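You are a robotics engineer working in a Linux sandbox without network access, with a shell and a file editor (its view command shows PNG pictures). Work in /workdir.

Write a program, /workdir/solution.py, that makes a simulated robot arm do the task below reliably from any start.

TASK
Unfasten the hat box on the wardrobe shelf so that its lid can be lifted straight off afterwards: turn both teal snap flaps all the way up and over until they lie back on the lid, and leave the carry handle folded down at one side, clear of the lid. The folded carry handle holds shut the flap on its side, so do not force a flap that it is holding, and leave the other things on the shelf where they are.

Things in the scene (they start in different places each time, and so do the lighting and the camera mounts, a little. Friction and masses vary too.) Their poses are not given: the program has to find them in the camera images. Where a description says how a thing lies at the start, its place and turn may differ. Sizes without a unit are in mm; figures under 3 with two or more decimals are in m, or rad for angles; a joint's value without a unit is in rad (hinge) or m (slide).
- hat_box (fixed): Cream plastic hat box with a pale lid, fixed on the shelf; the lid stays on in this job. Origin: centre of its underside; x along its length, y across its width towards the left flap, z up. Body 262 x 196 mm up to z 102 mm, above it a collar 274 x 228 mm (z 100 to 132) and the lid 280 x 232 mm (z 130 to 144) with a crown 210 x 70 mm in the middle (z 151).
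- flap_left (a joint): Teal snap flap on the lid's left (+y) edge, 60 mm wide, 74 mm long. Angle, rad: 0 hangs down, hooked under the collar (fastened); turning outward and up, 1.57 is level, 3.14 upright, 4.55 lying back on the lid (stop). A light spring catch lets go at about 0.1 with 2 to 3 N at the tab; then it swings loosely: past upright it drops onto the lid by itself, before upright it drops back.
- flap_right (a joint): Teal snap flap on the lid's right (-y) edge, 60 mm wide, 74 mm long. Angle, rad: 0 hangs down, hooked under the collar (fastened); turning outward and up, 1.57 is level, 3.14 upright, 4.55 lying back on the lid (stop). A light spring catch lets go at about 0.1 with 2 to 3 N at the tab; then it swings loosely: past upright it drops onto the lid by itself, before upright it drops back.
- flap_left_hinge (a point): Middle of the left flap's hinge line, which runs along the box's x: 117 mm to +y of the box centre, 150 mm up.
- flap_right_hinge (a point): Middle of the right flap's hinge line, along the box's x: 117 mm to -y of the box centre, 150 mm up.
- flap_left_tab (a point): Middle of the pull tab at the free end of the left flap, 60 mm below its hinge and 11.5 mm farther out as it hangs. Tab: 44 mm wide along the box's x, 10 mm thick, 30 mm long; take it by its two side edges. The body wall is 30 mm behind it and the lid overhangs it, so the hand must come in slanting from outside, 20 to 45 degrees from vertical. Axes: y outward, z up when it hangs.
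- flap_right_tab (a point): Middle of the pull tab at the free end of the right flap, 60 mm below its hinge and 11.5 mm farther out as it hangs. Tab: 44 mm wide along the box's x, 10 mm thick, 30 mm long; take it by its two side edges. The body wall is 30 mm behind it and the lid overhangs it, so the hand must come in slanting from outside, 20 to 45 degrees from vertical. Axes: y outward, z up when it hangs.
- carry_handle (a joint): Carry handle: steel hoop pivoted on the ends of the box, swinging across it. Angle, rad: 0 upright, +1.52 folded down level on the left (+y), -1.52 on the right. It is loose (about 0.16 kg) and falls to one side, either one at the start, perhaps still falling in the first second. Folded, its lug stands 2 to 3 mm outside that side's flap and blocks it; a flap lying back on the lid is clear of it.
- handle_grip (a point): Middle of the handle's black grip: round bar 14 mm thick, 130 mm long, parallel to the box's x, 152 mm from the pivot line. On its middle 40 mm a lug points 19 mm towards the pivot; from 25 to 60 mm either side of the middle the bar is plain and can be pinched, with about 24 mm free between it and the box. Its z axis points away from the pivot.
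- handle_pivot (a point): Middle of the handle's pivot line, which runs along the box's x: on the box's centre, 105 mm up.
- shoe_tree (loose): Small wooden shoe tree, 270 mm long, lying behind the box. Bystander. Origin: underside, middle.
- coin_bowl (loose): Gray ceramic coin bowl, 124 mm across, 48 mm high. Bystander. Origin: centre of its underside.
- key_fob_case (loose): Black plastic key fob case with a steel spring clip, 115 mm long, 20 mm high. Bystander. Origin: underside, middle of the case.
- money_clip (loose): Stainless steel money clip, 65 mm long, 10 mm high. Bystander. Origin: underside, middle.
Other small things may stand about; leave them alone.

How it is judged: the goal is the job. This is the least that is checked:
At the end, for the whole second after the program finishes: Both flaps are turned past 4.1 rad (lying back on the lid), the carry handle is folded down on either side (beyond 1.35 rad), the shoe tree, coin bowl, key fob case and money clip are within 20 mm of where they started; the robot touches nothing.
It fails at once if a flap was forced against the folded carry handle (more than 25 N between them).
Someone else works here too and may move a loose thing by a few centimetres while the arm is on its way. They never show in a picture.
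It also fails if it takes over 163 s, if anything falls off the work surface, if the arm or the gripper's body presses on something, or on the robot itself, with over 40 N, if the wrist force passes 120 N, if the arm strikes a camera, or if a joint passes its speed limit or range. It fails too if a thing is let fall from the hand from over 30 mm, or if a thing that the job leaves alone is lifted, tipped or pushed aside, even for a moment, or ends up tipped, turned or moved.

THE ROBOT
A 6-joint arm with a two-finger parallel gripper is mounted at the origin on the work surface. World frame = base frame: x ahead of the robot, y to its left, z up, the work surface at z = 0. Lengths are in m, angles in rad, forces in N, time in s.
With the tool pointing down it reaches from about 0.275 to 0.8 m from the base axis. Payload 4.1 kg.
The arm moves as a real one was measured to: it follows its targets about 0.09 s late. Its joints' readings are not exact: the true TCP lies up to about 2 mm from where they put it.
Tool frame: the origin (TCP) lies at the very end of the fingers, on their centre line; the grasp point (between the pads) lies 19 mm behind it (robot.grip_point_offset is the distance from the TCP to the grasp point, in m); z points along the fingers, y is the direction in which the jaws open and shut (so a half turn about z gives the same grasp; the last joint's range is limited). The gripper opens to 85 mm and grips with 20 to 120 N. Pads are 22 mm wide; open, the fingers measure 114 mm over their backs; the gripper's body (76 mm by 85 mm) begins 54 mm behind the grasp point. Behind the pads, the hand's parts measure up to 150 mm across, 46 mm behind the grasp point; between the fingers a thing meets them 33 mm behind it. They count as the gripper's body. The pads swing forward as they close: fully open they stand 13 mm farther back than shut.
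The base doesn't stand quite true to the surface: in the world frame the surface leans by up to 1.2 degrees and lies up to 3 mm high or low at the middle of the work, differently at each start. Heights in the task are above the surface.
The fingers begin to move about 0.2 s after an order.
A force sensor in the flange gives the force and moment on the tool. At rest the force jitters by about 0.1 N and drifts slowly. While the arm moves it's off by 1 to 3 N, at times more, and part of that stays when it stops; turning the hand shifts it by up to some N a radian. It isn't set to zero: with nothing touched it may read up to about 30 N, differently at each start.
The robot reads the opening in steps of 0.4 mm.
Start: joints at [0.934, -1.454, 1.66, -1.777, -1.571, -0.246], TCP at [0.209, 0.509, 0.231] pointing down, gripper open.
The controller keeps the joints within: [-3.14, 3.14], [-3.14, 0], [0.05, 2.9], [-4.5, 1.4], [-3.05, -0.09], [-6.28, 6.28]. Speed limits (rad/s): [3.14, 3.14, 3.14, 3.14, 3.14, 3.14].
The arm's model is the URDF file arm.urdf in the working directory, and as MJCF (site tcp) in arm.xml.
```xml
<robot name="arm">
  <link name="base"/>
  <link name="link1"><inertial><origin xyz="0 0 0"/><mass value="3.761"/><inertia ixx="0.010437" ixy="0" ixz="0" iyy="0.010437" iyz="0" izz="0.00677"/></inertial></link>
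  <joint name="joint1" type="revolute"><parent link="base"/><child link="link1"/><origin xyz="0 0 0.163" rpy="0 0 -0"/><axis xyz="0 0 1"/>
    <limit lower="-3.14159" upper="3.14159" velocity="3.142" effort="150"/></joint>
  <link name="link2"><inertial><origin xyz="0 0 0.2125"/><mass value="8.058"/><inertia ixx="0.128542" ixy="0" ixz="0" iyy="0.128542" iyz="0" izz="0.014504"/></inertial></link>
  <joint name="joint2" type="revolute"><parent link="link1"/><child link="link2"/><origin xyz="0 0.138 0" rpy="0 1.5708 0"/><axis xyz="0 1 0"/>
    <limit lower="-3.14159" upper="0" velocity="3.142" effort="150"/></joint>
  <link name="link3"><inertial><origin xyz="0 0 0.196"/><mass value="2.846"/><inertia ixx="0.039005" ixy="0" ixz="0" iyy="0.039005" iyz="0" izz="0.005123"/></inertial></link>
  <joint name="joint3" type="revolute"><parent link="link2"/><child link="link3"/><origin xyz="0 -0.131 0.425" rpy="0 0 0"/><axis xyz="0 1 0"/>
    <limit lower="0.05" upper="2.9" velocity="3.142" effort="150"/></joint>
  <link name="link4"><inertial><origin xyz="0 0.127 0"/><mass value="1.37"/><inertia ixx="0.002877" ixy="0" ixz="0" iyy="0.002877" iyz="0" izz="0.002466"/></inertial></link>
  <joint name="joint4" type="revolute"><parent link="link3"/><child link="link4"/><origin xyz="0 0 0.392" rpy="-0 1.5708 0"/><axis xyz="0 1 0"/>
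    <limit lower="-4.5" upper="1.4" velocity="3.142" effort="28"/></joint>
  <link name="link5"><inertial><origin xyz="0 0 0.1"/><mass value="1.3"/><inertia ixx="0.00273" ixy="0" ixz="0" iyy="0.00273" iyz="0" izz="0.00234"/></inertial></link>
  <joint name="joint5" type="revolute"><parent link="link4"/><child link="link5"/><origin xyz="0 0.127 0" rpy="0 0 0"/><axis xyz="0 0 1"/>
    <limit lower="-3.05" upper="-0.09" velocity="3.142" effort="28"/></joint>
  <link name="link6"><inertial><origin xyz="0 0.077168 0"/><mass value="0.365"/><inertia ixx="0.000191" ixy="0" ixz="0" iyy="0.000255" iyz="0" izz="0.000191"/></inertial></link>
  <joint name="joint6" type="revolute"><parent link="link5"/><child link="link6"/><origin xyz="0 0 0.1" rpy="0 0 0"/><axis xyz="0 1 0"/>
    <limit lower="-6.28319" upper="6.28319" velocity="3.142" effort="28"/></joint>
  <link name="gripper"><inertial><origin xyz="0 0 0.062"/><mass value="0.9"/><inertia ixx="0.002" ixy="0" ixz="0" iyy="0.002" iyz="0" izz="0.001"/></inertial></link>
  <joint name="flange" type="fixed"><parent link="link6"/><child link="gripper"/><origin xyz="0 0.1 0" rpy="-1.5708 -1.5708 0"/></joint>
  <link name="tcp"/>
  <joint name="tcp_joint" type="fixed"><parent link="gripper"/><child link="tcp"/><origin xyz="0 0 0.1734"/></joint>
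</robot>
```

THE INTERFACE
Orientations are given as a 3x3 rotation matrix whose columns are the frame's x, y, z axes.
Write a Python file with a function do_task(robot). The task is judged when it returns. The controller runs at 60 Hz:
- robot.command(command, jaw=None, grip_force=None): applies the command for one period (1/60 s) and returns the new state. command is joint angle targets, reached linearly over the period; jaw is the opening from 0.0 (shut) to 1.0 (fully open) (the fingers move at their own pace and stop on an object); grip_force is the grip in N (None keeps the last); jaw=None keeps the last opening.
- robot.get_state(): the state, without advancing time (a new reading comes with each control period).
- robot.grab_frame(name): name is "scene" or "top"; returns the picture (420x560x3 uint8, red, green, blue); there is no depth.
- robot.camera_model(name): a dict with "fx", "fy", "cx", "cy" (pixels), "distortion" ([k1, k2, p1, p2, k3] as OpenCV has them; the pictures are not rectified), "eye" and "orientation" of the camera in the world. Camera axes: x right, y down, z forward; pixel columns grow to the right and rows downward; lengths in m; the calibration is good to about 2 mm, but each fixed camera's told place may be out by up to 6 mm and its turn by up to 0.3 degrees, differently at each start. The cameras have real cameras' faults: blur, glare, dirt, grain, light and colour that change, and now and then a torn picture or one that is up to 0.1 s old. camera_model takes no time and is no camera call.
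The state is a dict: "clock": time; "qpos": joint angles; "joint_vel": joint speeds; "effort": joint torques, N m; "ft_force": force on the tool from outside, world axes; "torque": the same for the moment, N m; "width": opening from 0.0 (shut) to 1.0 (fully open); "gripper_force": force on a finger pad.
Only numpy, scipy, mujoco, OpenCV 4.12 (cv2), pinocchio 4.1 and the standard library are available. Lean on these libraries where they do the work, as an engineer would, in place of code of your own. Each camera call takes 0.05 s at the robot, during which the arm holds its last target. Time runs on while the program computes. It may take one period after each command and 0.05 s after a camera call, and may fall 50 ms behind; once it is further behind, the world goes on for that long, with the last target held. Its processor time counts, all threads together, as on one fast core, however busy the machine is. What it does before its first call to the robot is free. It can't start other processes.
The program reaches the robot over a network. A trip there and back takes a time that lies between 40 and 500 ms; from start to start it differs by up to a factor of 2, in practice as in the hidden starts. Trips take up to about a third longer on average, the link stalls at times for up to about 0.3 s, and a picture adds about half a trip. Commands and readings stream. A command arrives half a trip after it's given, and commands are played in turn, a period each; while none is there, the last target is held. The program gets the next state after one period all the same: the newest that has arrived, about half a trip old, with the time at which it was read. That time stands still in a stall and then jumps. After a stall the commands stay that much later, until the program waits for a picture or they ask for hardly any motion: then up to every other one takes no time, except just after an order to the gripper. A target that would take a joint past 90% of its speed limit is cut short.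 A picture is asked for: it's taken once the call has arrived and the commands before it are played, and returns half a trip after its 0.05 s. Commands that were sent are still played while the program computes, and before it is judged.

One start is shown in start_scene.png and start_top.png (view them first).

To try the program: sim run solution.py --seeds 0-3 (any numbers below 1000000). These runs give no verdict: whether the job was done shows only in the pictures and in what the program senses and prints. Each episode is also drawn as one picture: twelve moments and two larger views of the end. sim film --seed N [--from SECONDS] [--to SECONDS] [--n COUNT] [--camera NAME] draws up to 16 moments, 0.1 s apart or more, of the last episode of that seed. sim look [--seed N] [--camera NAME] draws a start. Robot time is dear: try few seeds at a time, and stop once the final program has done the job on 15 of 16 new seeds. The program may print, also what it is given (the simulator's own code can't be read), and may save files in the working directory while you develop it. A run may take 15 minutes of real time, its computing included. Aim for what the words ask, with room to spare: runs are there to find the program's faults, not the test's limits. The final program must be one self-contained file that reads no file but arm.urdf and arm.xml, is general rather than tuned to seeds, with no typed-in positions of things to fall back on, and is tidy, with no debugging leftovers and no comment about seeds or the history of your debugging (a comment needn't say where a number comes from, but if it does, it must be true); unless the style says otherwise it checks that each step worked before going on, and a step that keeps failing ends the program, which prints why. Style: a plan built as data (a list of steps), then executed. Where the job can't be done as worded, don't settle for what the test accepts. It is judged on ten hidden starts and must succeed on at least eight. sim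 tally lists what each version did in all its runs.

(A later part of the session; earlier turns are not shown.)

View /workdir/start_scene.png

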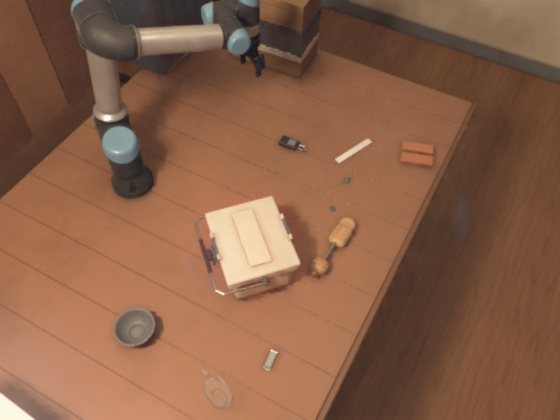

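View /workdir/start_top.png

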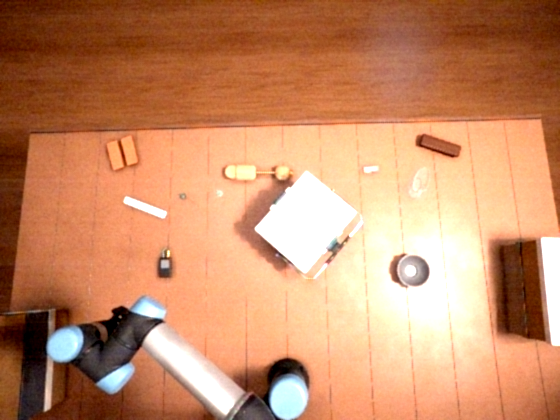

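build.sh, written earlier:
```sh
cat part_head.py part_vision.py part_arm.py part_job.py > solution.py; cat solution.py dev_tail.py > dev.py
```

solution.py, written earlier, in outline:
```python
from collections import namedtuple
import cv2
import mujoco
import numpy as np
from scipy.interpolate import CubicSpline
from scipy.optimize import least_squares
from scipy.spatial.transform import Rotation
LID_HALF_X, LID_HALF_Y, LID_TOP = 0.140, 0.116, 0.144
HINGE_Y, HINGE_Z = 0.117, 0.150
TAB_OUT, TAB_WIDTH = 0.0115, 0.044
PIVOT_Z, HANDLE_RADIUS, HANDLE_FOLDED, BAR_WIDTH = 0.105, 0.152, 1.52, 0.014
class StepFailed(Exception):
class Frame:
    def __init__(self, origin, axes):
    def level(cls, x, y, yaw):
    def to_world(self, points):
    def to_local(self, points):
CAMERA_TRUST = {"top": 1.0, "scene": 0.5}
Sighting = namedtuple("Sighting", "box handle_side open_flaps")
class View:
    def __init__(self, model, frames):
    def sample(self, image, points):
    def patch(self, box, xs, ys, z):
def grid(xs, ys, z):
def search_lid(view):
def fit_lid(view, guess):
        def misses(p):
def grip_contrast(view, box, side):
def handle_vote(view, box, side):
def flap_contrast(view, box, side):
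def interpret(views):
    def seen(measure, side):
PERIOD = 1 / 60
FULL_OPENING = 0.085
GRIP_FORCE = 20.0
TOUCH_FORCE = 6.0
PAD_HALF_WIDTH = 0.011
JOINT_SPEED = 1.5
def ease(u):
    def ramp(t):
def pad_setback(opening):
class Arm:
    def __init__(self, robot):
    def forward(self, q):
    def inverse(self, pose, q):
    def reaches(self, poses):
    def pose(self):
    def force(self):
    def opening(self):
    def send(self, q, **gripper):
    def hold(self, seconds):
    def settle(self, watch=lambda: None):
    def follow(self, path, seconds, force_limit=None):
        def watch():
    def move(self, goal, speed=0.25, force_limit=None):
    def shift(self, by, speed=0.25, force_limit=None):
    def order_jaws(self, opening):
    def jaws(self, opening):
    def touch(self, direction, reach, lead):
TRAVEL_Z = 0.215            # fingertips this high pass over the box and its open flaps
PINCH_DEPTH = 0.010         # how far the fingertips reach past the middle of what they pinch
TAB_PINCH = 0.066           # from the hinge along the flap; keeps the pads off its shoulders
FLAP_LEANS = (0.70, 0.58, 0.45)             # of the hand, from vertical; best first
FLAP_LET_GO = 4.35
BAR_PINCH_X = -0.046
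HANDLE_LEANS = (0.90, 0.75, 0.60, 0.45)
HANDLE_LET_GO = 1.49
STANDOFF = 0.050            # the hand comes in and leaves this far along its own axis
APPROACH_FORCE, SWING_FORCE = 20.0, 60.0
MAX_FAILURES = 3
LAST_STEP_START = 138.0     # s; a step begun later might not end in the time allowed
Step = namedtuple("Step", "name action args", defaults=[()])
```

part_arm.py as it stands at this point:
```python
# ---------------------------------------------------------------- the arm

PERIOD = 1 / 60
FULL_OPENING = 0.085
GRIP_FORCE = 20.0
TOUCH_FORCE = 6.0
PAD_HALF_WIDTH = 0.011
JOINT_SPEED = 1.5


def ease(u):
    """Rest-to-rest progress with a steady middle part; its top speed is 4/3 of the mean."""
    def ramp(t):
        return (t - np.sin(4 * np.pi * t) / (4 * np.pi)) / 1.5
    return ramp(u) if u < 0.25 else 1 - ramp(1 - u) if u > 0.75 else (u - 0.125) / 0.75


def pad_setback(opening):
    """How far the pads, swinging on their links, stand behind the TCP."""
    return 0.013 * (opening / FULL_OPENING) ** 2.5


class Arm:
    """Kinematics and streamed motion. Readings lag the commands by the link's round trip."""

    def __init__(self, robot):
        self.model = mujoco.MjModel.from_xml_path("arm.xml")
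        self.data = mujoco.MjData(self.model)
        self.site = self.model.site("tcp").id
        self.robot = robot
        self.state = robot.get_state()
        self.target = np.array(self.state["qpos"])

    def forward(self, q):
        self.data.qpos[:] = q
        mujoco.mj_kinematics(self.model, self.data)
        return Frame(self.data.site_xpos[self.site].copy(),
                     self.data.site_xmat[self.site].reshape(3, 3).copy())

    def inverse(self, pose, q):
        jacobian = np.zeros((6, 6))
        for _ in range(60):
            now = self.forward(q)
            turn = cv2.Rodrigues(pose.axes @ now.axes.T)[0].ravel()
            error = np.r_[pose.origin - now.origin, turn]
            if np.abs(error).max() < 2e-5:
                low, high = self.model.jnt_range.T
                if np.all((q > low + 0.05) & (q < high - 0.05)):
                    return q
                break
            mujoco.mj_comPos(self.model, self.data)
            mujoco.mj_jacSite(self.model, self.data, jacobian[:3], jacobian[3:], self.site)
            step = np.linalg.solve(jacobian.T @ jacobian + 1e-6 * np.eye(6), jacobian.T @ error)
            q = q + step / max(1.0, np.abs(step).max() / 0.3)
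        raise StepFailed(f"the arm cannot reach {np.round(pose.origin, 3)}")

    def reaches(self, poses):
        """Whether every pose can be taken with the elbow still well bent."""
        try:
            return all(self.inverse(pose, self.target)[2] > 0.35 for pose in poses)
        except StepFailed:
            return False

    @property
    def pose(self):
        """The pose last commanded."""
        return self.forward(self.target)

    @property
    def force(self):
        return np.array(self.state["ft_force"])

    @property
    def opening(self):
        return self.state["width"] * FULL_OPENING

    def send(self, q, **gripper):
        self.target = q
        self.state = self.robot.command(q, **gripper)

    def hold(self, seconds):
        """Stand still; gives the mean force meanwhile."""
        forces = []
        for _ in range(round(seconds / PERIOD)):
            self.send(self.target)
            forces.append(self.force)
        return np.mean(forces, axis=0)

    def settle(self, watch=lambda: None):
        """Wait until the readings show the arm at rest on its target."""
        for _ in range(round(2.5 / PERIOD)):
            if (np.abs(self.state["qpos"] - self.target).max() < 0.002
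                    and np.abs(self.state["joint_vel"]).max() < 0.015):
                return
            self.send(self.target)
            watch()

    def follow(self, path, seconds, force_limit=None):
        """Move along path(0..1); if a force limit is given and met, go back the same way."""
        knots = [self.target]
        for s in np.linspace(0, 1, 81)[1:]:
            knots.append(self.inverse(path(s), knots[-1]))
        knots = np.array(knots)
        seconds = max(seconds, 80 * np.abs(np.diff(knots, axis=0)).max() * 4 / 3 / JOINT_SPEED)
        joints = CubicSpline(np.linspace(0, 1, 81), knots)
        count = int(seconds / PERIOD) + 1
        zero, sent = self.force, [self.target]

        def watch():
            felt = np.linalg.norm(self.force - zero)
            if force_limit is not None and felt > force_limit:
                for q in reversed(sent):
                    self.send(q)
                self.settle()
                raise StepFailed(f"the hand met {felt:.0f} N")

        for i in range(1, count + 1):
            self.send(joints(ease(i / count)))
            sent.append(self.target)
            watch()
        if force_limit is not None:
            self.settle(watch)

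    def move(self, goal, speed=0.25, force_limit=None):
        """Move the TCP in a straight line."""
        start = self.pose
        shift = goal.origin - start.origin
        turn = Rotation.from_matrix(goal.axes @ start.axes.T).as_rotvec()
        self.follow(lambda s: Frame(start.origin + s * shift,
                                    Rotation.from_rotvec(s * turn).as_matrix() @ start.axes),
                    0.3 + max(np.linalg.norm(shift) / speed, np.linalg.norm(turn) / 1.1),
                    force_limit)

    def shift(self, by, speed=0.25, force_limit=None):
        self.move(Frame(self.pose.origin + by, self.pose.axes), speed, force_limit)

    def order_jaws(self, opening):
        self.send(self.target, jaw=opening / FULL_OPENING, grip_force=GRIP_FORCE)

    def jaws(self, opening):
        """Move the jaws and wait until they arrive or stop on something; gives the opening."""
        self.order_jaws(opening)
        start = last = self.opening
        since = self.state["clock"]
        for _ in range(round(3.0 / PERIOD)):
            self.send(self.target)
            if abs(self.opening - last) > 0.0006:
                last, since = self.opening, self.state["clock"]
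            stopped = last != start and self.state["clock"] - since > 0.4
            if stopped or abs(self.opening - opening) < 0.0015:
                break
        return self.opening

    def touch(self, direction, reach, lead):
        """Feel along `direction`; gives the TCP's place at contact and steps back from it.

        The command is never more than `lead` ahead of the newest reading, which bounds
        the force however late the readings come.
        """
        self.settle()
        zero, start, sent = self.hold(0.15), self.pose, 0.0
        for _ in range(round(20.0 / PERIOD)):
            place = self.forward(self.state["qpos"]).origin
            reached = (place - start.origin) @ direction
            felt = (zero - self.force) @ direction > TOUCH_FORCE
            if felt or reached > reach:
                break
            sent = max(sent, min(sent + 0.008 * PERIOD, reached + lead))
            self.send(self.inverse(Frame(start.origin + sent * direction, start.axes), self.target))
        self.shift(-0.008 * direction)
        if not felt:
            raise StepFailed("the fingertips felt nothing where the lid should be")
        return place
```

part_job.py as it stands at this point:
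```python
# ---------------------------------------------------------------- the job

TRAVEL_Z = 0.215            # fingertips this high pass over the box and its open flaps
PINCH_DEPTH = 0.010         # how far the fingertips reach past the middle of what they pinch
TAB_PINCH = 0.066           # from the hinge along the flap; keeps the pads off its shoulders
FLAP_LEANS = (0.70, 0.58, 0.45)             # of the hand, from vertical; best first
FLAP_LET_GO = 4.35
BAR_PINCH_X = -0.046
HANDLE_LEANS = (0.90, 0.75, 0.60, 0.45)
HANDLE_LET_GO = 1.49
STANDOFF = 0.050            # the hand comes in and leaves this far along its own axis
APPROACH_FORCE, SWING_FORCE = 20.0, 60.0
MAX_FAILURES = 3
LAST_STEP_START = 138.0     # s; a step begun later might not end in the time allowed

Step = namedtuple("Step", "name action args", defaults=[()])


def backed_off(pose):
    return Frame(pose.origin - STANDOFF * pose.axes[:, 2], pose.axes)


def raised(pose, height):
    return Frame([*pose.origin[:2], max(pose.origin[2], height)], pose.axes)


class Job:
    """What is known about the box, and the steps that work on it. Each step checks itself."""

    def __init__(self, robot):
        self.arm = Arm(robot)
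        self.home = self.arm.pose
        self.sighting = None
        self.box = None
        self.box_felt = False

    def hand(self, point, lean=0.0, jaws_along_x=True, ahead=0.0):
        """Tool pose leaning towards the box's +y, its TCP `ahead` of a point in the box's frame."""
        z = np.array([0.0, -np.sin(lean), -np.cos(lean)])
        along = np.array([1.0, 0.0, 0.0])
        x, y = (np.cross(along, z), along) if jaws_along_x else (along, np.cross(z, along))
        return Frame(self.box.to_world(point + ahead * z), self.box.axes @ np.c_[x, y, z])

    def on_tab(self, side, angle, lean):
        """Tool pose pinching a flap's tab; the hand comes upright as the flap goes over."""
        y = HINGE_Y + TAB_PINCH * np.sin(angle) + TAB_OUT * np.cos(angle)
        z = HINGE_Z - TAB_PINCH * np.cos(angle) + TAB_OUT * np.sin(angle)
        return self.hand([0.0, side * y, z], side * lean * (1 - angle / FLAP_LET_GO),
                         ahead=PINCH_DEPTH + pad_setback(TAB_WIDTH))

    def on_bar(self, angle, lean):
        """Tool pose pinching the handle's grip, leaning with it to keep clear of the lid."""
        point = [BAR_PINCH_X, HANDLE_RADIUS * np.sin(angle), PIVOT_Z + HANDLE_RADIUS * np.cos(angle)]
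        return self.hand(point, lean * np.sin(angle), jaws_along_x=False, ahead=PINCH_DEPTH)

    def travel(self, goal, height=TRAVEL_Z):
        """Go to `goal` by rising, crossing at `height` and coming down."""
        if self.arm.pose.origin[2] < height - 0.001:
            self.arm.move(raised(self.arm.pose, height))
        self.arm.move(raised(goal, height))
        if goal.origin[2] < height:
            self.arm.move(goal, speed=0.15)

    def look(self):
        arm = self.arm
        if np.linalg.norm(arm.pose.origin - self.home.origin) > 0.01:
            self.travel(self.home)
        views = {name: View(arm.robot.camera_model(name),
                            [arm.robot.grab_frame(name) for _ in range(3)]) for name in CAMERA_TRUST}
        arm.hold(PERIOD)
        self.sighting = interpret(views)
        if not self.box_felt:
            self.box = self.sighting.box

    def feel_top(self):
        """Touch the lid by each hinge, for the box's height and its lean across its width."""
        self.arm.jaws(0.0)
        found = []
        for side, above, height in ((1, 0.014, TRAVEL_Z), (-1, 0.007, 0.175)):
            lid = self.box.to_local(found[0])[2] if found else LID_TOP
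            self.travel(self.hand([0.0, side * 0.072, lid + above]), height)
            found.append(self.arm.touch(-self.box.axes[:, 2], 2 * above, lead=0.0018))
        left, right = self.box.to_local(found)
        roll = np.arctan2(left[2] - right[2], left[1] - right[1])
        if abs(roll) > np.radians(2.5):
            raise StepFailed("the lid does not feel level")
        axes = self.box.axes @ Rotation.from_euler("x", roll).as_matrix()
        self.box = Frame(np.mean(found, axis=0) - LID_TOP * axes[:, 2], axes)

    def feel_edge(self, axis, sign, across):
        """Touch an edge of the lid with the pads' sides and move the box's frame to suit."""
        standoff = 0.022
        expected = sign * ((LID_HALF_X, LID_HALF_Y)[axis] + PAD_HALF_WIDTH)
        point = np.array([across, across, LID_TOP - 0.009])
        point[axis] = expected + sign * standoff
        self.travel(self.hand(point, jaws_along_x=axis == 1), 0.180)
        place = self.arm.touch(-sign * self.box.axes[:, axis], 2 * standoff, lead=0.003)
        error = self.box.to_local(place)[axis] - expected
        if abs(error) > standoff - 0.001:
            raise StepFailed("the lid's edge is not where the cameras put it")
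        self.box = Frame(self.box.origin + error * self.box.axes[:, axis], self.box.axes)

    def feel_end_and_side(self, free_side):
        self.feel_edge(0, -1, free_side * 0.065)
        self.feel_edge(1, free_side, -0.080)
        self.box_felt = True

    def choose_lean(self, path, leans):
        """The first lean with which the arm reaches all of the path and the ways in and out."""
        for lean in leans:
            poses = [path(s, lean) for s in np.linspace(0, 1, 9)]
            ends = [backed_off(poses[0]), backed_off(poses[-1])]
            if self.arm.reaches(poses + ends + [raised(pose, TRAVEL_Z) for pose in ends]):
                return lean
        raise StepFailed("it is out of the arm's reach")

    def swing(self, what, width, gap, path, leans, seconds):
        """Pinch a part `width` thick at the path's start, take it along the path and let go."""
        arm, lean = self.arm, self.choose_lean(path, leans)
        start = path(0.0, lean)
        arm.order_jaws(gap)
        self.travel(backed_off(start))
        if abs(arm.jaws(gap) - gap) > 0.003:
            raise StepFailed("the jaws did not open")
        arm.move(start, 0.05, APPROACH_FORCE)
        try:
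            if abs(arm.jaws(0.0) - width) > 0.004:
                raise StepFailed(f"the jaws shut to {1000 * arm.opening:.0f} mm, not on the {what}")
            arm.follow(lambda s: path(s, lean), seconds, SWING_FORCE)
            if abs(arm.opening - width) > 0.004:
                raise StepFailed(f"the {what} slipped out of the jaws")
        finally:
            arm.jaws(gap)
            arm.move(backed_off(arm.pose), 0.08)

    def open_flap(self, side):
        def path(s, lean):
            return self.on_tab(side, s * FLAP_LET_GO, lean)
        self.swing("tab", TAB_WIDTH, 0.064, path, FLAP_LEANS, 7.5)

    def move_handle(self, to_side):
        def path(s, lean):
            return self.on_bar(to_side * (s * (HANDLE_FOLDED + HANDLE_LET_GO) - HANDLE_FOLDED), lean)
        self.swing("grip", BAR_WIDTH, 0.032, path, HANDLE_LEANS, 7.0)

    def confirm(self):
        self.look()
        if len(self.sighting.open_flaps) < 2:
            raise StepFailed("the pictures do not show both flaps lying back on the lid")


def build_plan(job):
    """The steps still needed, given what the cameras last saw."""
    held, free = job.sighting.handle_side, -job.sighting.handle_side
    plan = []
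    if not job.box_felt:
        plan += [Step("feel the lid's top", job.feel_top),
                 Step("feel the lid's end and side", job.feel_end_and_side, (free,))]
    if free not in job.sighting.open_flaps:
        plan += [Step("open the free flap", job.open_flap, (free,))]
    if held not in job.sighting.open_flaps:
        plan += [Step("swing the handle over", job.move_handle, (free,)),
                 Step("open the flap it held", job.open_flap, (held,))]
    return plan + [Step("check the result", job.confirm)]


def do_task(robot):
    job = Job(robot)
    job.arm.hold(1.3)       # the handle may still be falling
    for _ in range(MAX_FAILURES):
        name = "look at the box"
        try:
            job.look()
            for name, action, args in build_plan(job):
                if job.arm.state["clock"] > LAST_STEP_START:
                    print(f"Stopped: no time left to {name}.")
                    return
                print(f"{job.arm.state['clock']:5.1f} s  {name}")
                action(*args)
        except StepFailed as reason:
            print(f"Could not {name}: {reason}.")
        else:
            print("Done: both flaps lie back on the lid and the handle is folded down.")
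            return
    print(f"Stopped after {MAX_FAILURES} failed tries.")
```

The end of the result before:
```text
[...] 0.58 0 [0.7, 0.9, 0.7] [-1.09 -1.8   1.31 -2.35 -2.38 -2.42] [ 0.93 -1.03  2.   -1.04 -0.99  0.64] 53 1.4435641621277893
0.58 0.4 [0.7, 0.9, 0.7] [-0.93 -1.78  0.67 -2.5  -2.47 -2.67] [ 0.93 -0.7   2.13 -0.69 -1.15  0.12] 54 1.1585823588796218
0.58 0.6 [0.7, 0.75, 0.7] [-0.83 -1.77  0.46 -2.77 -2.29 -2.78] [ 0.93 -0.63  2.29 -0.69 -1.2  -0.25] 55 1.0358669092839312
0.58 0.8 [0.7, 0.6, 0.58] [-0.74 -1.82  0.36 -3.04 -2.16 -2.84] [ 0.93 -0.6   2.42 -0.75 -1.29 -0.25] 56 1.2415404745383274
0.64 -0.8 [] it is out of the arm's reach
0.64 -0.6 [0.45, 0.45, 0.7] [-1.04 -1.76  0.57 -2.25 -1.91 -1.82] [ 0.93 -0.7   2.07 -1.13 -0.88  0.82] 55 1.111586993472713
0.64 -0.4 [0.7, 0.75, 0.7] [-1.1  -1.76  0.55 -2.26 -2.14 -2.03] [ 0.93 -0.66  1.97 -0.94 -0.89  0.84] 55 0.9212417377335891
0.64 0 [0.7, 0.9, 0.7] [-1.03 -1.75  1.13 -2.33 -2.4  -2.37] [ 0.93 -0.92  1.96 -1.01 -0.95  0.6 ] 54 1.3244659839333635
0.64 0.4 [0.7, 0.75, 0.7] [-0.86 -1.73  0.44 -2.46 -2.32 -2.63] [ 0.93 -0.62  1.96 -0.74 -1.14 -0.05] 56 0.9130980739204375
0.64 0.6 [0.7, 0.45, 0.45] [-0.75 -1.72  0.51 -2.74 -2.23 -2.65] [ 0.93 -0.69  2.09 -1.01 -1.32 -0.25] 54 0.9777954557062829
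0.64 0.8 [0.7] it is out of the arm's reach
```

```bash
cd /workdir; cat > flog.py <<'E'
import pickle,sys,numpy as np
np.set_printoptions(precision=1,suppress=True,linewidth=220)
for f in sys.argv[1:]:
    D=pickle.load(open(f,'rb')); L=np.array(D['log']); o,A=D['box']; m=[i for _,i in D['marks']]+[len(L)]
    print(f)
    for (w,i),j in zip(D['marks'],m[1:]):
        l=L[i:j]; g=np.where((l[:,11]>3)&(l[:,10]>.1))[0]
        if not len(g): print(w,'no grip'); continue
        z=l[g[0]-150:g[0]-110,7:10].mean(0); F=(l[:,7:10]-z)@A
        print(w,'pre',np.linalg.norm(F[g[0]-110:g[0]-8],axis=1).max().round(1),'max',np.abs(F[g]).max(0),'post',np.linalg.norm(F[g[-1]+20:g[-1]+150],axis=1).max().round(1),'grip',l[g,11].mean().round(1))
        k=g[np.linspace(15,len(g)-15,16).astype(int)]
        if len(sys.argv)<4: print(np.c_[l[k,0],F[k],l[k,10]*85].T)
E
sim run dev.py --seeds 0-1
```

```text
seed 0: ran (100.42 s, 0.6 s of it while the program computed)
  peaks (forces smoothed over 0.04 s; joint_speed as a share of its limit): {'wrist_N': 47.57, 'joint_speed': 0.46}
  printed:
        top [0.5262 0.0854 0.3122] 0.9875 grip [0.61 0.  ] flap [0. 0.]
        scene [0.5108 0.0945 0.3264] 0.8125 grip [0.15 0.  ] flap [-0.03 -0.02]
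      6.0 s  feel the lid's top
     22.7 s  feel the lid's end and side
     41.1 s  open the free flap
        felt box [0.5218 0.0849 0.0043] vs seen [-1.3 -2.5  4.3] roll 0.62
     56.9 s  swing the handle over
     73.5 s  open the flap it held
     90.7 s  check the result
        top [0.5263 0.0855 0.3124] 0.975 grip [0.   0.49] flap [0.72 0.57]
        scene [0.5127 0.0943 0.3156] 0.9 grip [0.13 0.25] flap [0.5  0.69]
    Done: both flaps lie back on the lid and the handle is folded down.
    data/r363262.pkl
seed 1: ran (98.38 s, 0.62 s of it while the program computed)
  peaks (forces smoothed over 0.04 s; joint_speed as a share of its limit): {'wrist_N': 53.1, 'joint_speed': 0.44}
  printed:
        top [0.5863 0.0829 0.0979] 0.9125 grip [0.   0.52] flap [0. 0.]
        scene [0.5944 0.074  0.0858] 0.8125 grip [0.03 0.27] flap [-0.   -0.01]
      5.5 s  feel the lid's top
     21.5 s  feel the lid's end and side
     40.9 s  open the free flap
        felt box [0.5925 0.0737 0.0009] vs seen [ 3.1 -6.9  0.9] roll 0.03
     56.1 s  swing the handle over
     71.4 s  open the flap it held
     89.2 s  check the result
        top [0.5862 0.083  0.0971] 0.925 grip [1.14 0.12] flap [1.21 0.99]
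        scene [0.5943 0.0744 0.0903] 0.825 grip [0.21 0.2 ] flap [0.88 0.7 ]
    Done: both flaps lie back on the lid and the handle is folded down.
    data/r368891.pkl
seed 0 drawn, picture: /workdir/pics/film_11_0.png
seed 1 drawn, picture: /workdir/pics/film_11_1.png
2 run
```

```bash
cd /workdir; python3 flog.py data/r363262.pkl data/r368891.pkl; sim film --seed 1 --from 44 --to 88 --n 16
```

View /workdir/pics/film_11_0.png

```text
data/r363262.pkl
tab pre 1.8 max [4.6 9.4 9.3] post 5.2 grip 22.5
[[46.7 47.4 47.9 48.5 49.1 49.7 50.3 50.9 51.4 51.9 52.6 53.2 53.8 54.4 55.  55.6]
 [ 0.1  0.4  0.7 -0.6  0.7  1.3  2.1  1.2  1.5 -0.5 -1.2 -2.5 -3.6 -1.5 -2.3 -2.1]
 [-1.  -0.6  1.   4.5  6.8  7.9  5.8  5.2  1.4 -1.5 -3.3 -0.7  1.1  2.   2.8  2.5]
 [ 1.2  1.4  0.7  0.2  0.1 -2.6 -6.3 -7.6 -8.6 -8.3 -3.   0.8  0.9  0.3 -0.3 -0.6]
 [43.2 43.2 43.2 43.2 43.2 43.2 43.2 43.2 43.2 43.2 43.2 43.2 43.2 43.2 43.2 43.2]]
grip pre 1.5 max [ 6.3 16.4  6.4] post 2.5 grip 25.3
[[64.  64.5 65.  65.6 66.2 66.7 67.2 67.8 68.4 68.9 69.4 70.  70.6 71.1 71.6 72.2]
 [ 0.1  0.   0.1  1.6 -0.3 -1.2 -3.  -4.1 -4.4 -4.2 -0.5  1.   2.   1.6  2.5  2.9]
 [ 2.   1.6  1.5  0.9 10.5  4.3  7.   5.8  3.5  4.3  2.2  2.8  1.1 -0.4 -0.3 -0.3]
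 [ 0.7  0.8  0.2 -3.1 -1.9 -2.1  1.1  2.9  3.1  3.5  2.9  2.   3.7  2.9  3.9  4. ]
 [12.8 12.8 12.8 12.8 12.8 12.8 12.8 12.8 12.8 12.8 12.8 12.8 12.8 12.8 12.8 12.8]]
tab pre 1.6 max [7.1 9.9 7.5] post 4.5 grip 22.3
[[80.6 81.1 81.7 82.3 82.8 83.5 84.  84.7 85.1 85.8 86.4 87.  87.6 88.2 88.8 89.3]
 [-2.4 -2.3 -1.7 -2.  -2.3 -2.7 -3.  -2.2 -3.4 -4.5 -5.3 -6.1 -5.7 -4.5 -4.4 -4.8]
 [ 1.3  1.2 -1.6 -5.6 -8.1 -7.  -6.6 -4.5  0.2  4.7  5.5  4.1  1.9  1.4  1.   1. ]
 [ 2.1  2.1  0.8  0.3  0.7 -0.7 -3.  -5.8 -5.1 -1.8  3.4  5.7  6.5  6.4  6.7  7. ]
 [43.2 43.2 43.2 43.2 43.2 43.2 43.2 43.2 43.2 43.2 43.2 43.2 43.2 43.2 43.2 43.2]]
data/r368891.pkl
tab pre 1.5 max [12.9 12.1 12.9] post 3.2 grip 22.4
[[ 46.4  47.   47.5  48.1  48.7  49.2  49.8  50.4  50.9  51.5  52.   52.6  53.1  53.7  54.2  54.8]
 [ -5.   -4.7  -5.3  -6.7  -6.6  -4.8  -2.2   2.5   6.5   9.6   9.9   7.8   5.2   2.7   0.9   1.1]
 [  2.6   2.4   0.7  -6.7  -8.4  -8.5 -10.3  -8.7  -5.8  -1.8   1.2   3.4   3.3  -0.   -0.8  -1.9]
 [  4.9   5.3   4.5   2.3   0.7  -0.2  -3.6  -7.3 -10.  -12.3 -10.2  -4.2  -0.    2.9   2.3   2.3]
 [ 43.6  43.6  43.6  43.6  43.6  43.6  43.2  43.2  43.2  43.2  43.2  43.2  43.2  43.2  43.2  43.2]]
grip pre 2.5 max [14.5 12.5 11.8] post 6.8 grip 25.5
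[[ 62.1  62.6  63.2  63.6  64.2  64.8  65.3  65.8  66.3  66.9  67.5  68.   68.5  69.   69.6  70.1]
 [ -2.2  -2.    0.7   1.5   4.1   8.4  11.7  12.8  13.5  11.1   7.4   1.8  -2.1  -5.5  -7.1  -7.2]
 [  1.1   1.2   2.    1.1 -10.5  -7.   -4.4  -4.2  -2.8  -0.3   2.5   5.4   3.2   4.1   4.4   3.9]
 [  6.6   6.3  -2.1  -3.9  -1.3   0.9   1.3   3.8   8.1   8.5   9.2   9.4   6.7   6.1   6.6   6.5]
 [ 12.8  12.8  12.8  12.8  12.8  12.8  12.8  12.8  12.8  12.8  12.8  12.8  12.8  12.8  12.8  12.8]]
tab pre 2.3 max [14.4  8.9  8.6] post 3.6 grip 22.3
[[79.3 79.9 80.5 81.  81.5 82.2 82.6 83.2 83.9 84.4 84.9 85.6 86.2 86.7 87.3 87.8]
 [-1.8 -2.1 -1.9 -3.3 -1.2  2.1  4.3  8.9 10.9 13.4 12.6  8.9  6.   4.1  3.4  3.3]
 [-2.3 -2.1  2.3  4.7  7.4  8.3  7.8  5.7  2.  -1.3 -3.1 -1.1  3.2  4.4  4.8  5.1]
 [ 3.2  3.1  1.5  1.7  2.1 -0.9 -2.6 -5.7 -7.5 -5.6 -1.3  6.4  7.3  7.   6.6  7. ]
 [43.2 43.2 43.2 43.2 43.2 43.2 43.2 43.2 43.2 43.2 43.2 43.2 43.2 43.2 43.2 43.2]]
picture: /workdir/pics/part_0_1.png
```

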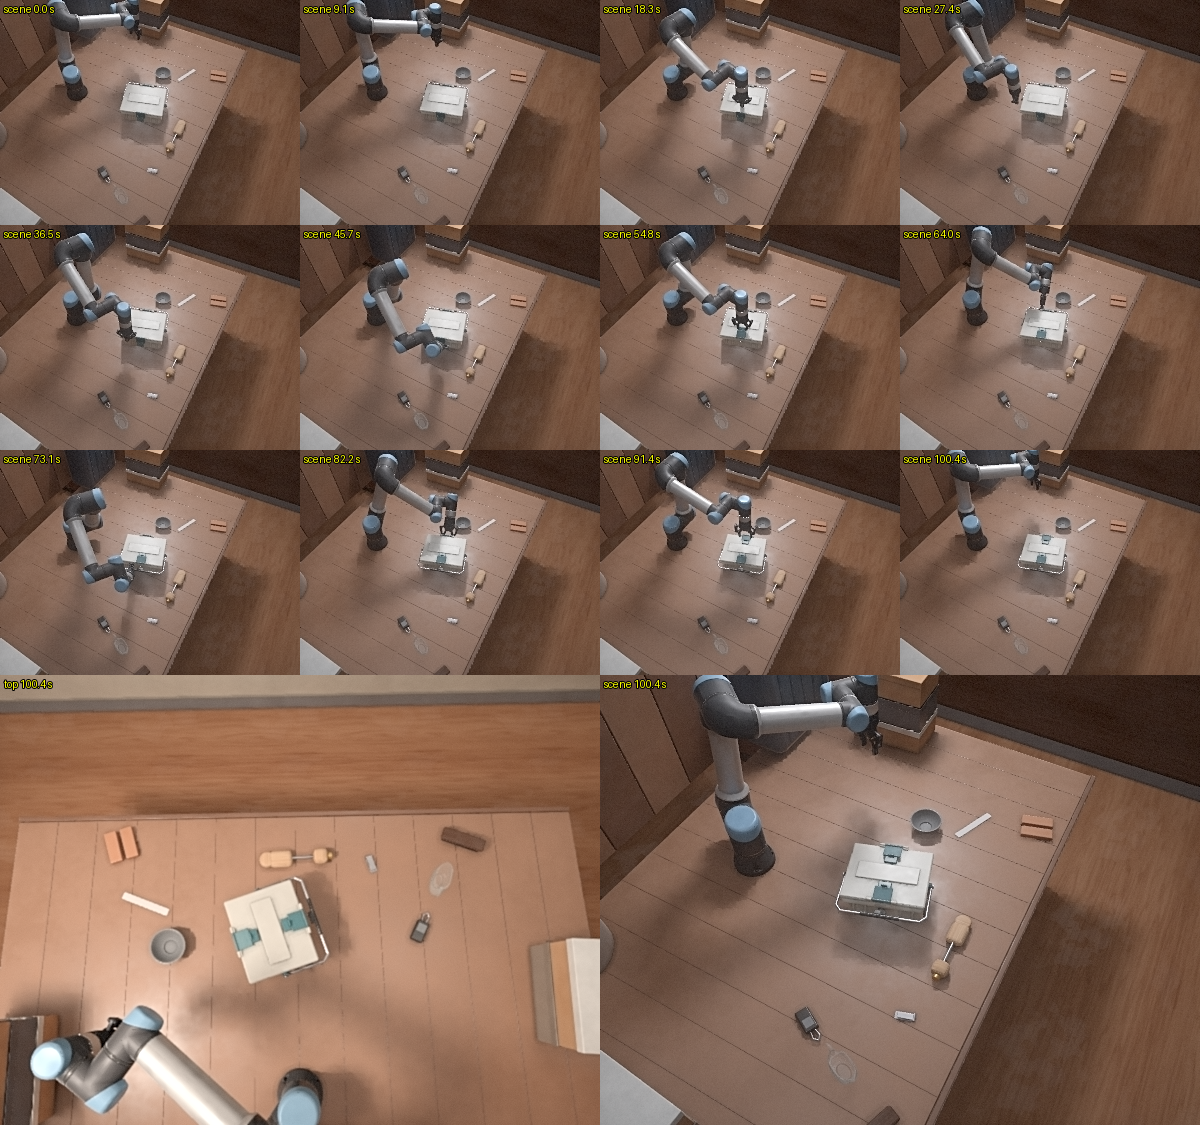

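```bash
cd /workdir; cat > f2.py <<'E'
from solution import *
import pickle,sys
np.set_printoptions(precision=1,suppress=True,linewidth=220)
class R:
    def get_state(s): return dict(qpos=np.zeros(6))
a=Arm(R())
for f in sys.argv[1:]:
    D=pickle.load(open(f,'rb')); L=np.array(D['log']); B=Frame(*D['box']); m=[i for _,i in D['marks']]
    F=(L[:,7:10]-L[20,7:10])@B.axes; n=np.linalg.norm(F,axis=1); P=np.array([B.to_local(a.forward(q).origin) for q in L[:,1:7]])*1000
    from scipy.signal import find_peaks
    for k in find_peaks(n[:m[0]],height=10,distance=150)[0]: print(L[k,0].round(1),P[k],F[k])
    g=np.where((L[:,11]>3)&(abs(L[:,10]*85-13)<2))[0]
    for k in g[80:200:5]: print('  ',L[k,0].round(2),P[k],np.degrees(np.arctan2(P[k,1],P[k,2]-105)).round(),F[k],L[k,11].round(1))
E
python3 f2.py data/r363262.pkl data/r368891.pkl
```

View /workdir/pics/part_0_1.png

```text
16.1 [  1.4  76.  143.7] [-19.   4.  28.]
22.9 [  1.4 -68.  143.8] [-16.3   7.9  25.2]
32.7 [-150.4  -61.   134.8] [-38.5   3.5  27.6]
   65.01 [-46.  144.  106.5] 89.0 [ 2.4 -2.3 -0.5] 25.4
   65.09 [-46.  144.1 106.6] 89.0 [ 3.5 -2.5 -2.1] 25.3
   65.23 [-46.  144.  107.1] 89.0 [ 2.9 -2.7 -2.5] 25.3
   65.32 [-46.  144.  107.8] 89.0 [ 4.  -2.9 -2.1] 25.3
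   65.35 [-46.  144.  108.2] 89.0 [ 3.7 -2.8 -2. ] 25.3
   65.43 [-46.  143.9 109.4] 88.0 [ 3.9 -3.  -3.6] 25.3
   65.57 [-46.1 143.7 112.1] 87.0 [ 3.9 -2.9 -3.9] 25.2
   65.57 [-46.1 143.7 112.1] 87.0 [ 3.9 -2.9 -3.9] 25.2
   65.75 [-46.1 143.2 118. ] 85.0 [ 3.  -1.4 -4.4] 25.3
   65.81 [-46.1 142.9 120.4] 84.0 [ 3.8  0.2 -3.9] 25.3
   65.88 [-46.1 142.5 123.8] 82.0 [ 3.7  1.9 -4.3] 25.4
   65.97 [-46.1 142.1 126.9] 81.0 [ 1.9  2.6 -3.6] 25.3
   66.06 [-46.1 141.9 127.6] 81.0 [ 4.1  3.1 -4.7] 25.4
   66.17 [-46.1 141.1 131.9] 79.0 [ 2.4  6.  -2.7] 25.6
   66.25 [-46.1 140.1 137. ] 77.0 [ 0.6  7.7 -2.3] 25.7
   66.33 [-46.1 138.7 142.5] 75.0 [ 0.8 12.  -1.5] 25.8
   66.42 [-46.1 136.8 148.4] 72.0 [ 1.1  8.1 -1.6] 25.7
   66.48 [-46.2 135.  153.2] 70.0 [ 1.3  6.4 -1.6] 25.6
   66.57 [-46.2 132.4 159.3] 68.0 [ 0.1  4.1 -2.7] 25.5
   66.68 [-46.2 128.4 167.4] 64.0 [ 1.5  0.8 -2.2] 25.4
   66.76 [-46.2 125.  173.5] 61.0 [ 0.1  2.8 -2.6] 25.6
   66.84 [-46.2 121.5 179.6] 58.0 [-0.6  4.6 -1.1] 25.7
   66.92 [-46.2 117.7 185.4] 56.0 [-0.3  4.5 -0.6] 25.5
   66.97 [-46.2 115.2 188.8] 54.0 [ 0.4  2.7 -1.9] 25.5
16.1 [ -3.   79.  143.8] [-9.2  1.2 20. ]
21.5 [ -3.  -65.1 143.8] [-10.3   4.5  23.3]
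31.0 [-150.4   72.   134.9] [-48.1  -1.6  32.4]
   63.17 [ -46.  -143.7  107.5] -89.0 [-3.1  1.5 -5.4] 24.6
   63.24 [ -46.  -143.7  108.1] -89.0 [-2.5  1.6 -5.6] 24.6
   63.34 [ -46.  -143.6  109.4] -88.0 [-2.6  1.4 -6.2] 24.5
   63.42 [ -46.  -143.5  110.1] -88.0 [-2.6  1.3 -6.5] 24.6
   63.49 [ -46.  -143.5  111.4] -87.0 [-2.5  1.1 -7.4] 24.5
   63.56 [ -46.  -143.4  113.1] -87.0 [-2.2  1.2 -7.8] 24.5
   63.6 [ -46.  -143.3  114.3] -86.0 [-2.6  1.1 -7.6] 24.5
   63.68 [ -46.  -143.   117.1] -85.0 [-2.5 -0.6 -8. ] 24.5
   63.82 [ -45.9 -142.4  122.8] -83.0 [-0.6 -0.7 -7.1] 24.6
   63.83 [ -45.9 -142.3  123.6] -83.0 [-0.8 -1.7 -7.5] 24.6
   63.92 [ -45.8 -141.7  127.9] -81.0 [-0.7 -4.2 -7.3] 24.6
   64.08 [ -45.7 -139.7  137.8] -77.0 [ 0.2 -6.9 -6. ] 24.7
   64.18 [ -45.6 -138.2  144. ] -74.0 [-0.8 -9.4 -5.2] 24.8
   64.26 [ -45.6 -136.4  149.9] -72.0 [  0.8 -11.9  -3.9] 24.9
   64.34 [ -45.5 -134.2  156. ] -69.0 [ 0.8 -9.2 -3.4] 24.8
   64.42 [ -45.5 -131.8  161.6] -67.0 [ 1.8 -8.1 -3.1] 24.8
   64.47 [ -45.4 -129.7  166. ] -65.0 [ 2.5 -8.3 -4.4] 24.8
   64.56 [ -45.4 -126.4  172.2] -62.0 [ 4.  -7.7 -4.9] 24.7
   64.68 [ -45.3 -121.4  180.7] -58.0 [ 4.6 -9.2 -2.7] 24.9
   64.75 [ -45.3 -117.9  186. ] -56.0 [ 4.6 -7.6 -2.4] 24.8
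   64.83 [ -45.2 -113.7  191.6] -53.0 [ 5.6 -5.3 -1.2] 24.8
   64.92 [ -45.2 -109.2  197. ] -50.0 [ 7.  -6.4 -2.6] 24.8
   65.0 [ -45.1 -104.6  202.3] -47.0 [ 6.5 -7.3 -2. ] 25.0
   65.09 [-45.1 -99.2 207.7] -44.0 [ 6.4 -7.4 -1.3] 24.8
```

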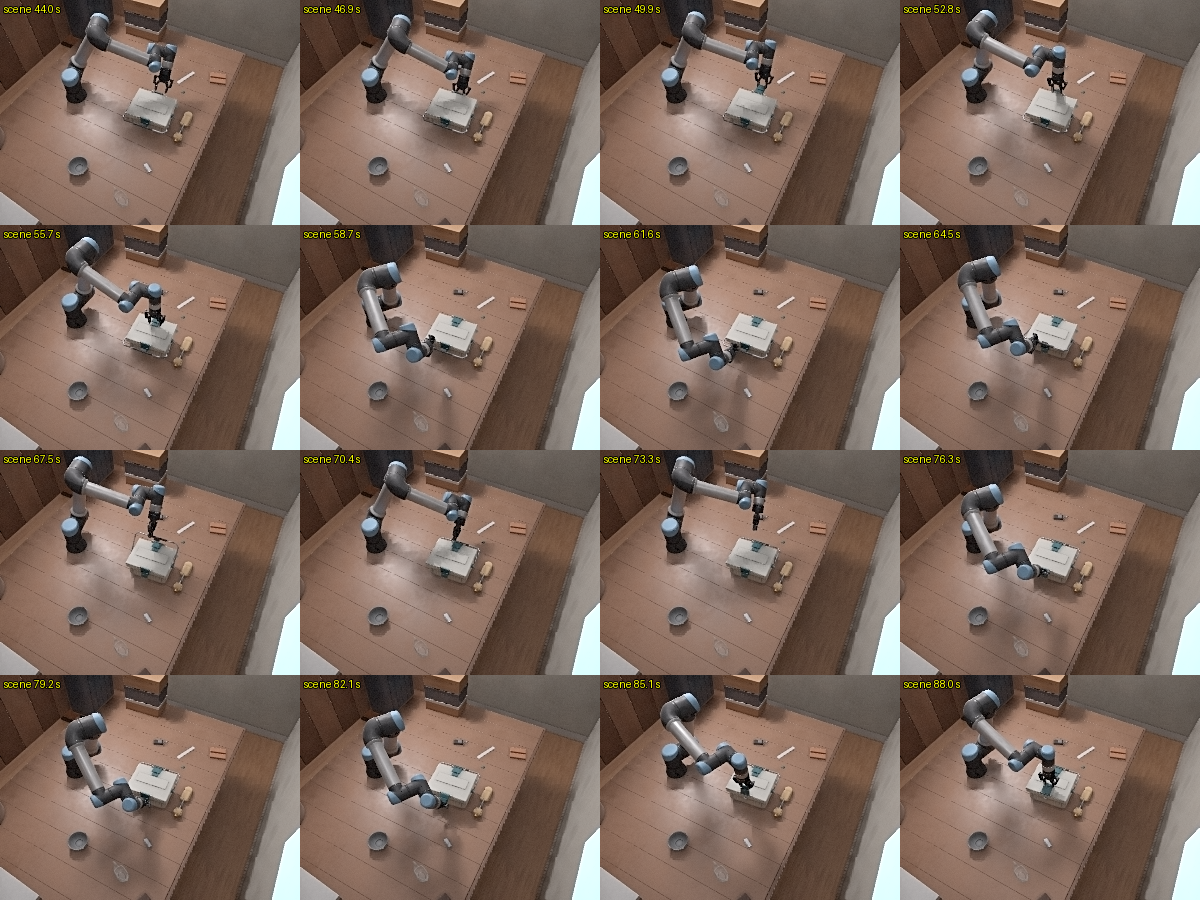

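```bash
cd /workdir; python3 - <<'E'
s=open('part_arm.py').read()
s=s.replace("direction, reach, lead)","direction, reach)").replace("more than `lead` ahead","more than TOUCH_LEAD ahead").replace("reached + lead","reached + TOUCH_LEAD").replace("TOUCH_FORCE = 6.0\n","TOUCH_FORCE = 6.0\nTOUCH_LEAD = 0.0017\n").replace("round(20.0 / PERIOD)","round(25.0 / PERIOD)")
open('part_arm.py','w').write(s)
s=open('part_job.py').read()
s=s.replace(", lead=0.0018","").replace(", lead=0.003","")
s=s[:s.index("def do_task")]+'''def execute(job, plan):
    for name, action, args in plan:
        clock = job.arm.state["clock"]
        if clock > LAST_STEP_START:
            raise TimeoutError(f"no time is left to {name}")
        print(f"{clock:5.1f} s  {name}")
        try:
            action(*args)
        except StepFailed as reason:
            raise StepFailed(f"could not {name}: {reason}") from None


def do_task(robot):
    job = Job(robot)
    job.arm.hold(1.3)       # the handle may still be falling
    for attempt in range(1, MAX_TRIES + 1):
        try:
            execute(job, [Step("look at the box", job.look)])
            execute(job, build_plan(job))
        except StepFailed as reason:
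            print(f"Try {attempt} of {MAX_TRIES} failed: {reason}.")
        except TimeoutError as reason:
            print(f"Stopped: {reason}.")
            return
        else:
            print("Done: both flaps lie back on the lid and the handle is folded down.")
            return
    print("Stopped: every try failed, for the reasons above.")
'''
s=s.replace("MAX_FAILURES","MAX_TRIES")
open('part_job.py','w').write(s)
E
sh build.sh; sim run dev.py --seeds 11,13,18,21 | tee o.txt; python3 flog.py $(grep -o 'data/r.*pkl' o.txt)
```

```text
seed 11: ran (108.62 s, 0.77 s of it while the program computed)
  peaks (forces smoothed over 0.04 s; joint_speed as a share of its limit): {'wrist_N': 33.44, 'joint_speed': 0.46}
  printed:
      1.0 s  look at the box
        top [ 0.513  -0.063  -0.1543] 0.8 grip [0.12 0.4 ] flap [0. 0.]
        scene [ 0.516  -0.07   -0.1589] 0.9875 grip [0.04 0.44] flap [0.01 0.01]
      5.9 s  feel the lid's top
     24.4 s  feel the lid's end and side
     49.7 s  open the free flap
        felt box [ 0.5222 -0.0621 -0.0025] vs seen [ 7.2  5.3 -2.5] roll -0.3
     65.3 s  swing the handle over
     80.7 s  open the flap it held
     98.5 s  check the result
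        top [ 0.5214 -0.0613 -0.1429] 0.525 grip [0.29 0.  ] flap [0.32 0.1 ]
        scene [ 0.5159 -0.0698 -0.1582] 0.9875 grip [0.53 0.08] flap [0.98 0.76]
    Done: both flaps lie back on the lid and the handle is folded down.
    data/r341105.pkl
seed 13: ran (106.67 s, 0.53 s of it while the program computed)
  peaks (forces smoothed over 0.04 s; joint_speed as a share of its limit): {'wrist_N': 38.91, 'joint_speed': 0.45}
  printed:
      1.1 s  look at the box
        top [0.4549 0.0781 0.2968] 1.0 grip [0.   0.59] flap [-0.02 -0.02]
        scene [0.452  0.0746 0.2938] 0.9375 grip [0.11 0.16] flap [-0.   -0.01]
      6.0 s  feel the lid's top
     22.6 s  feel the lid's end and side
     47.3 s  open the free flap
        felt box [0.4499 0.0756 0.003 ] vs seen [-4.3 -0.2  3. ] roll 0.49
     62.8 s  swing the handle over
     78.6 s  open the flap it held
     97.1 s  check the result
        top [0.4547 0.0781 0.2975] 1.0 grip [0.68 0.06] flap [0.71 1.56]
        scene [0.4519 0.0749 0.2944] 0.8875 grip [0.29 0.  ] flap [0.84 0.77]
    Done: both flaps lie back on the lid and the handle is folded down.
    data/r396201.pkl
seed 18: ran (96.01 s, 0.61 s of it while the program computed)
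  peaks (forces smoothed over 0.04 s; joint_speed as a share of its limit): {'wrist_N': 38.84, 'joint_speed': 0.47}
  printed:
      1.1 s  look at the box
        top [ 0.4352  0.0021 -0.2564] 0.875 grip [0.95 0.  ] flap [0. 0.]
        scene [ 0.4444  0.0024 -0.2478] 0.725 grip [0.69 0.08] flap [ 0.05 -0.01]
      5.0 s  feel the lid's top
     20.3 s  feel the lid's end and side
     40.5 s  open the free flap
        felt box [ 4.351e-01  2.000e-03 -3.000e-04] vs seen [-2.6 -0.7 -0.3] roll 0.42
     55.4 s  swing the handle over
     71.5 s  open the flap it held
     87.8 s  check the result
        top [ 0.4359  0.002  -0.2566] 0.8625 grip [0.02 0.68] flap [1.02 0.5 ]
        scene [ 0.4449  0.0013 -0.2513] 0.8625 grip [0.09 0.46] flap [0.87 0.42]
    Done: both flaps lie back on the lid and the handle is folded down.
    data/r342207.pkl
seed 21: ran (104.77 s, 0.53 s of it while the program computed)
  peaks (forces smoothed over 0.04 s; joint_speed as a share of its limit): {'wrist_N': 34.27, 'joint_speed': 0.47}
  printed:
      1.1 s  look at the box
        top [ 0.5631  0.0855 -0.0522] 0.9 grip [0.97 0.17] flap [0. 0.]
        scene [ 0.5566  0.0844 -0.0585] 0.775 grip [0.33 0.12] flap [-0.01 -0.01]
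      6.3 s  feel the lid's top
     23.4 s  feel the lid's end and side
     46.1 s  open the free flap
        felt box [0.5567 0.0776 0.0027] vs seen [-4.1 -7.9  2.7] roll -0.55
     61.8 s  swing the handle over
     78.0 s  open the flap it held
     95.0 s  check the result
        top [ 0.5632  0.0855 -0.051 ] 0.875 grip [0.01 0.83] flap [0.92 1.08]
        scene [ 0.556   0.0846 -0.0621] 0.775 grip [0.19 0.17] flap [0.85 0.73]
    Done: both flaps lie back on the lid and the handle is folded down.
    data/r402331.pkl
seed 11 drawn, picture: /workdir/pics/film_15_11.png
seed 13 drawn, picture: /workdir/pics/film_15_13.png
seed 18 drawn, picture: /workdir/pics/film_15_18.png
seed 21 drawn, picture: /workdir/pics/film_15_21.png
4 run
data/r341105.pkl
tab pre 1.7 max [13.3  8.7  8.3] post 3.7 grip 23.8
grip pre 1.7 max [12.3 14.   7.1] post 6.2 grip 25.6
tab pre 2.0 max [12.5 10.3 10.3] post 3.7 grip 21.8
data/r396201.pkl
tab pre 1.7 max [ 8.2 14.5 14. ] post 3.5 grip 22.7
grip pre 1.9 max [ 6.5 13.1 13.6] post 7.0 grip 25.4
tab pre 1.7 max [13.2  9.5 10.9] post 3.9 grip 22.6
data/r342207.pkl
tab pre 1.3 max [12.5 11.8 10.6] post 3.3 grip 22.4
grip pre 1.6 max [27.6 17.2  9.4] post 5.4 grip 25.3
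tab pre 1.5 max [26.7  9.1 11.1] post 3.3 grip 26.5
data/r402331.pkl
tab pre 1.4 max [13.9  8.5  9.5] post 3.1 grip 22.2
grip pre 1.6 max [24.7 10.1  9.8] post 3.9 grip 24.2
tab pre 1.7 max [23.  10.5 18.5] post 2.5 grip 22.4
```

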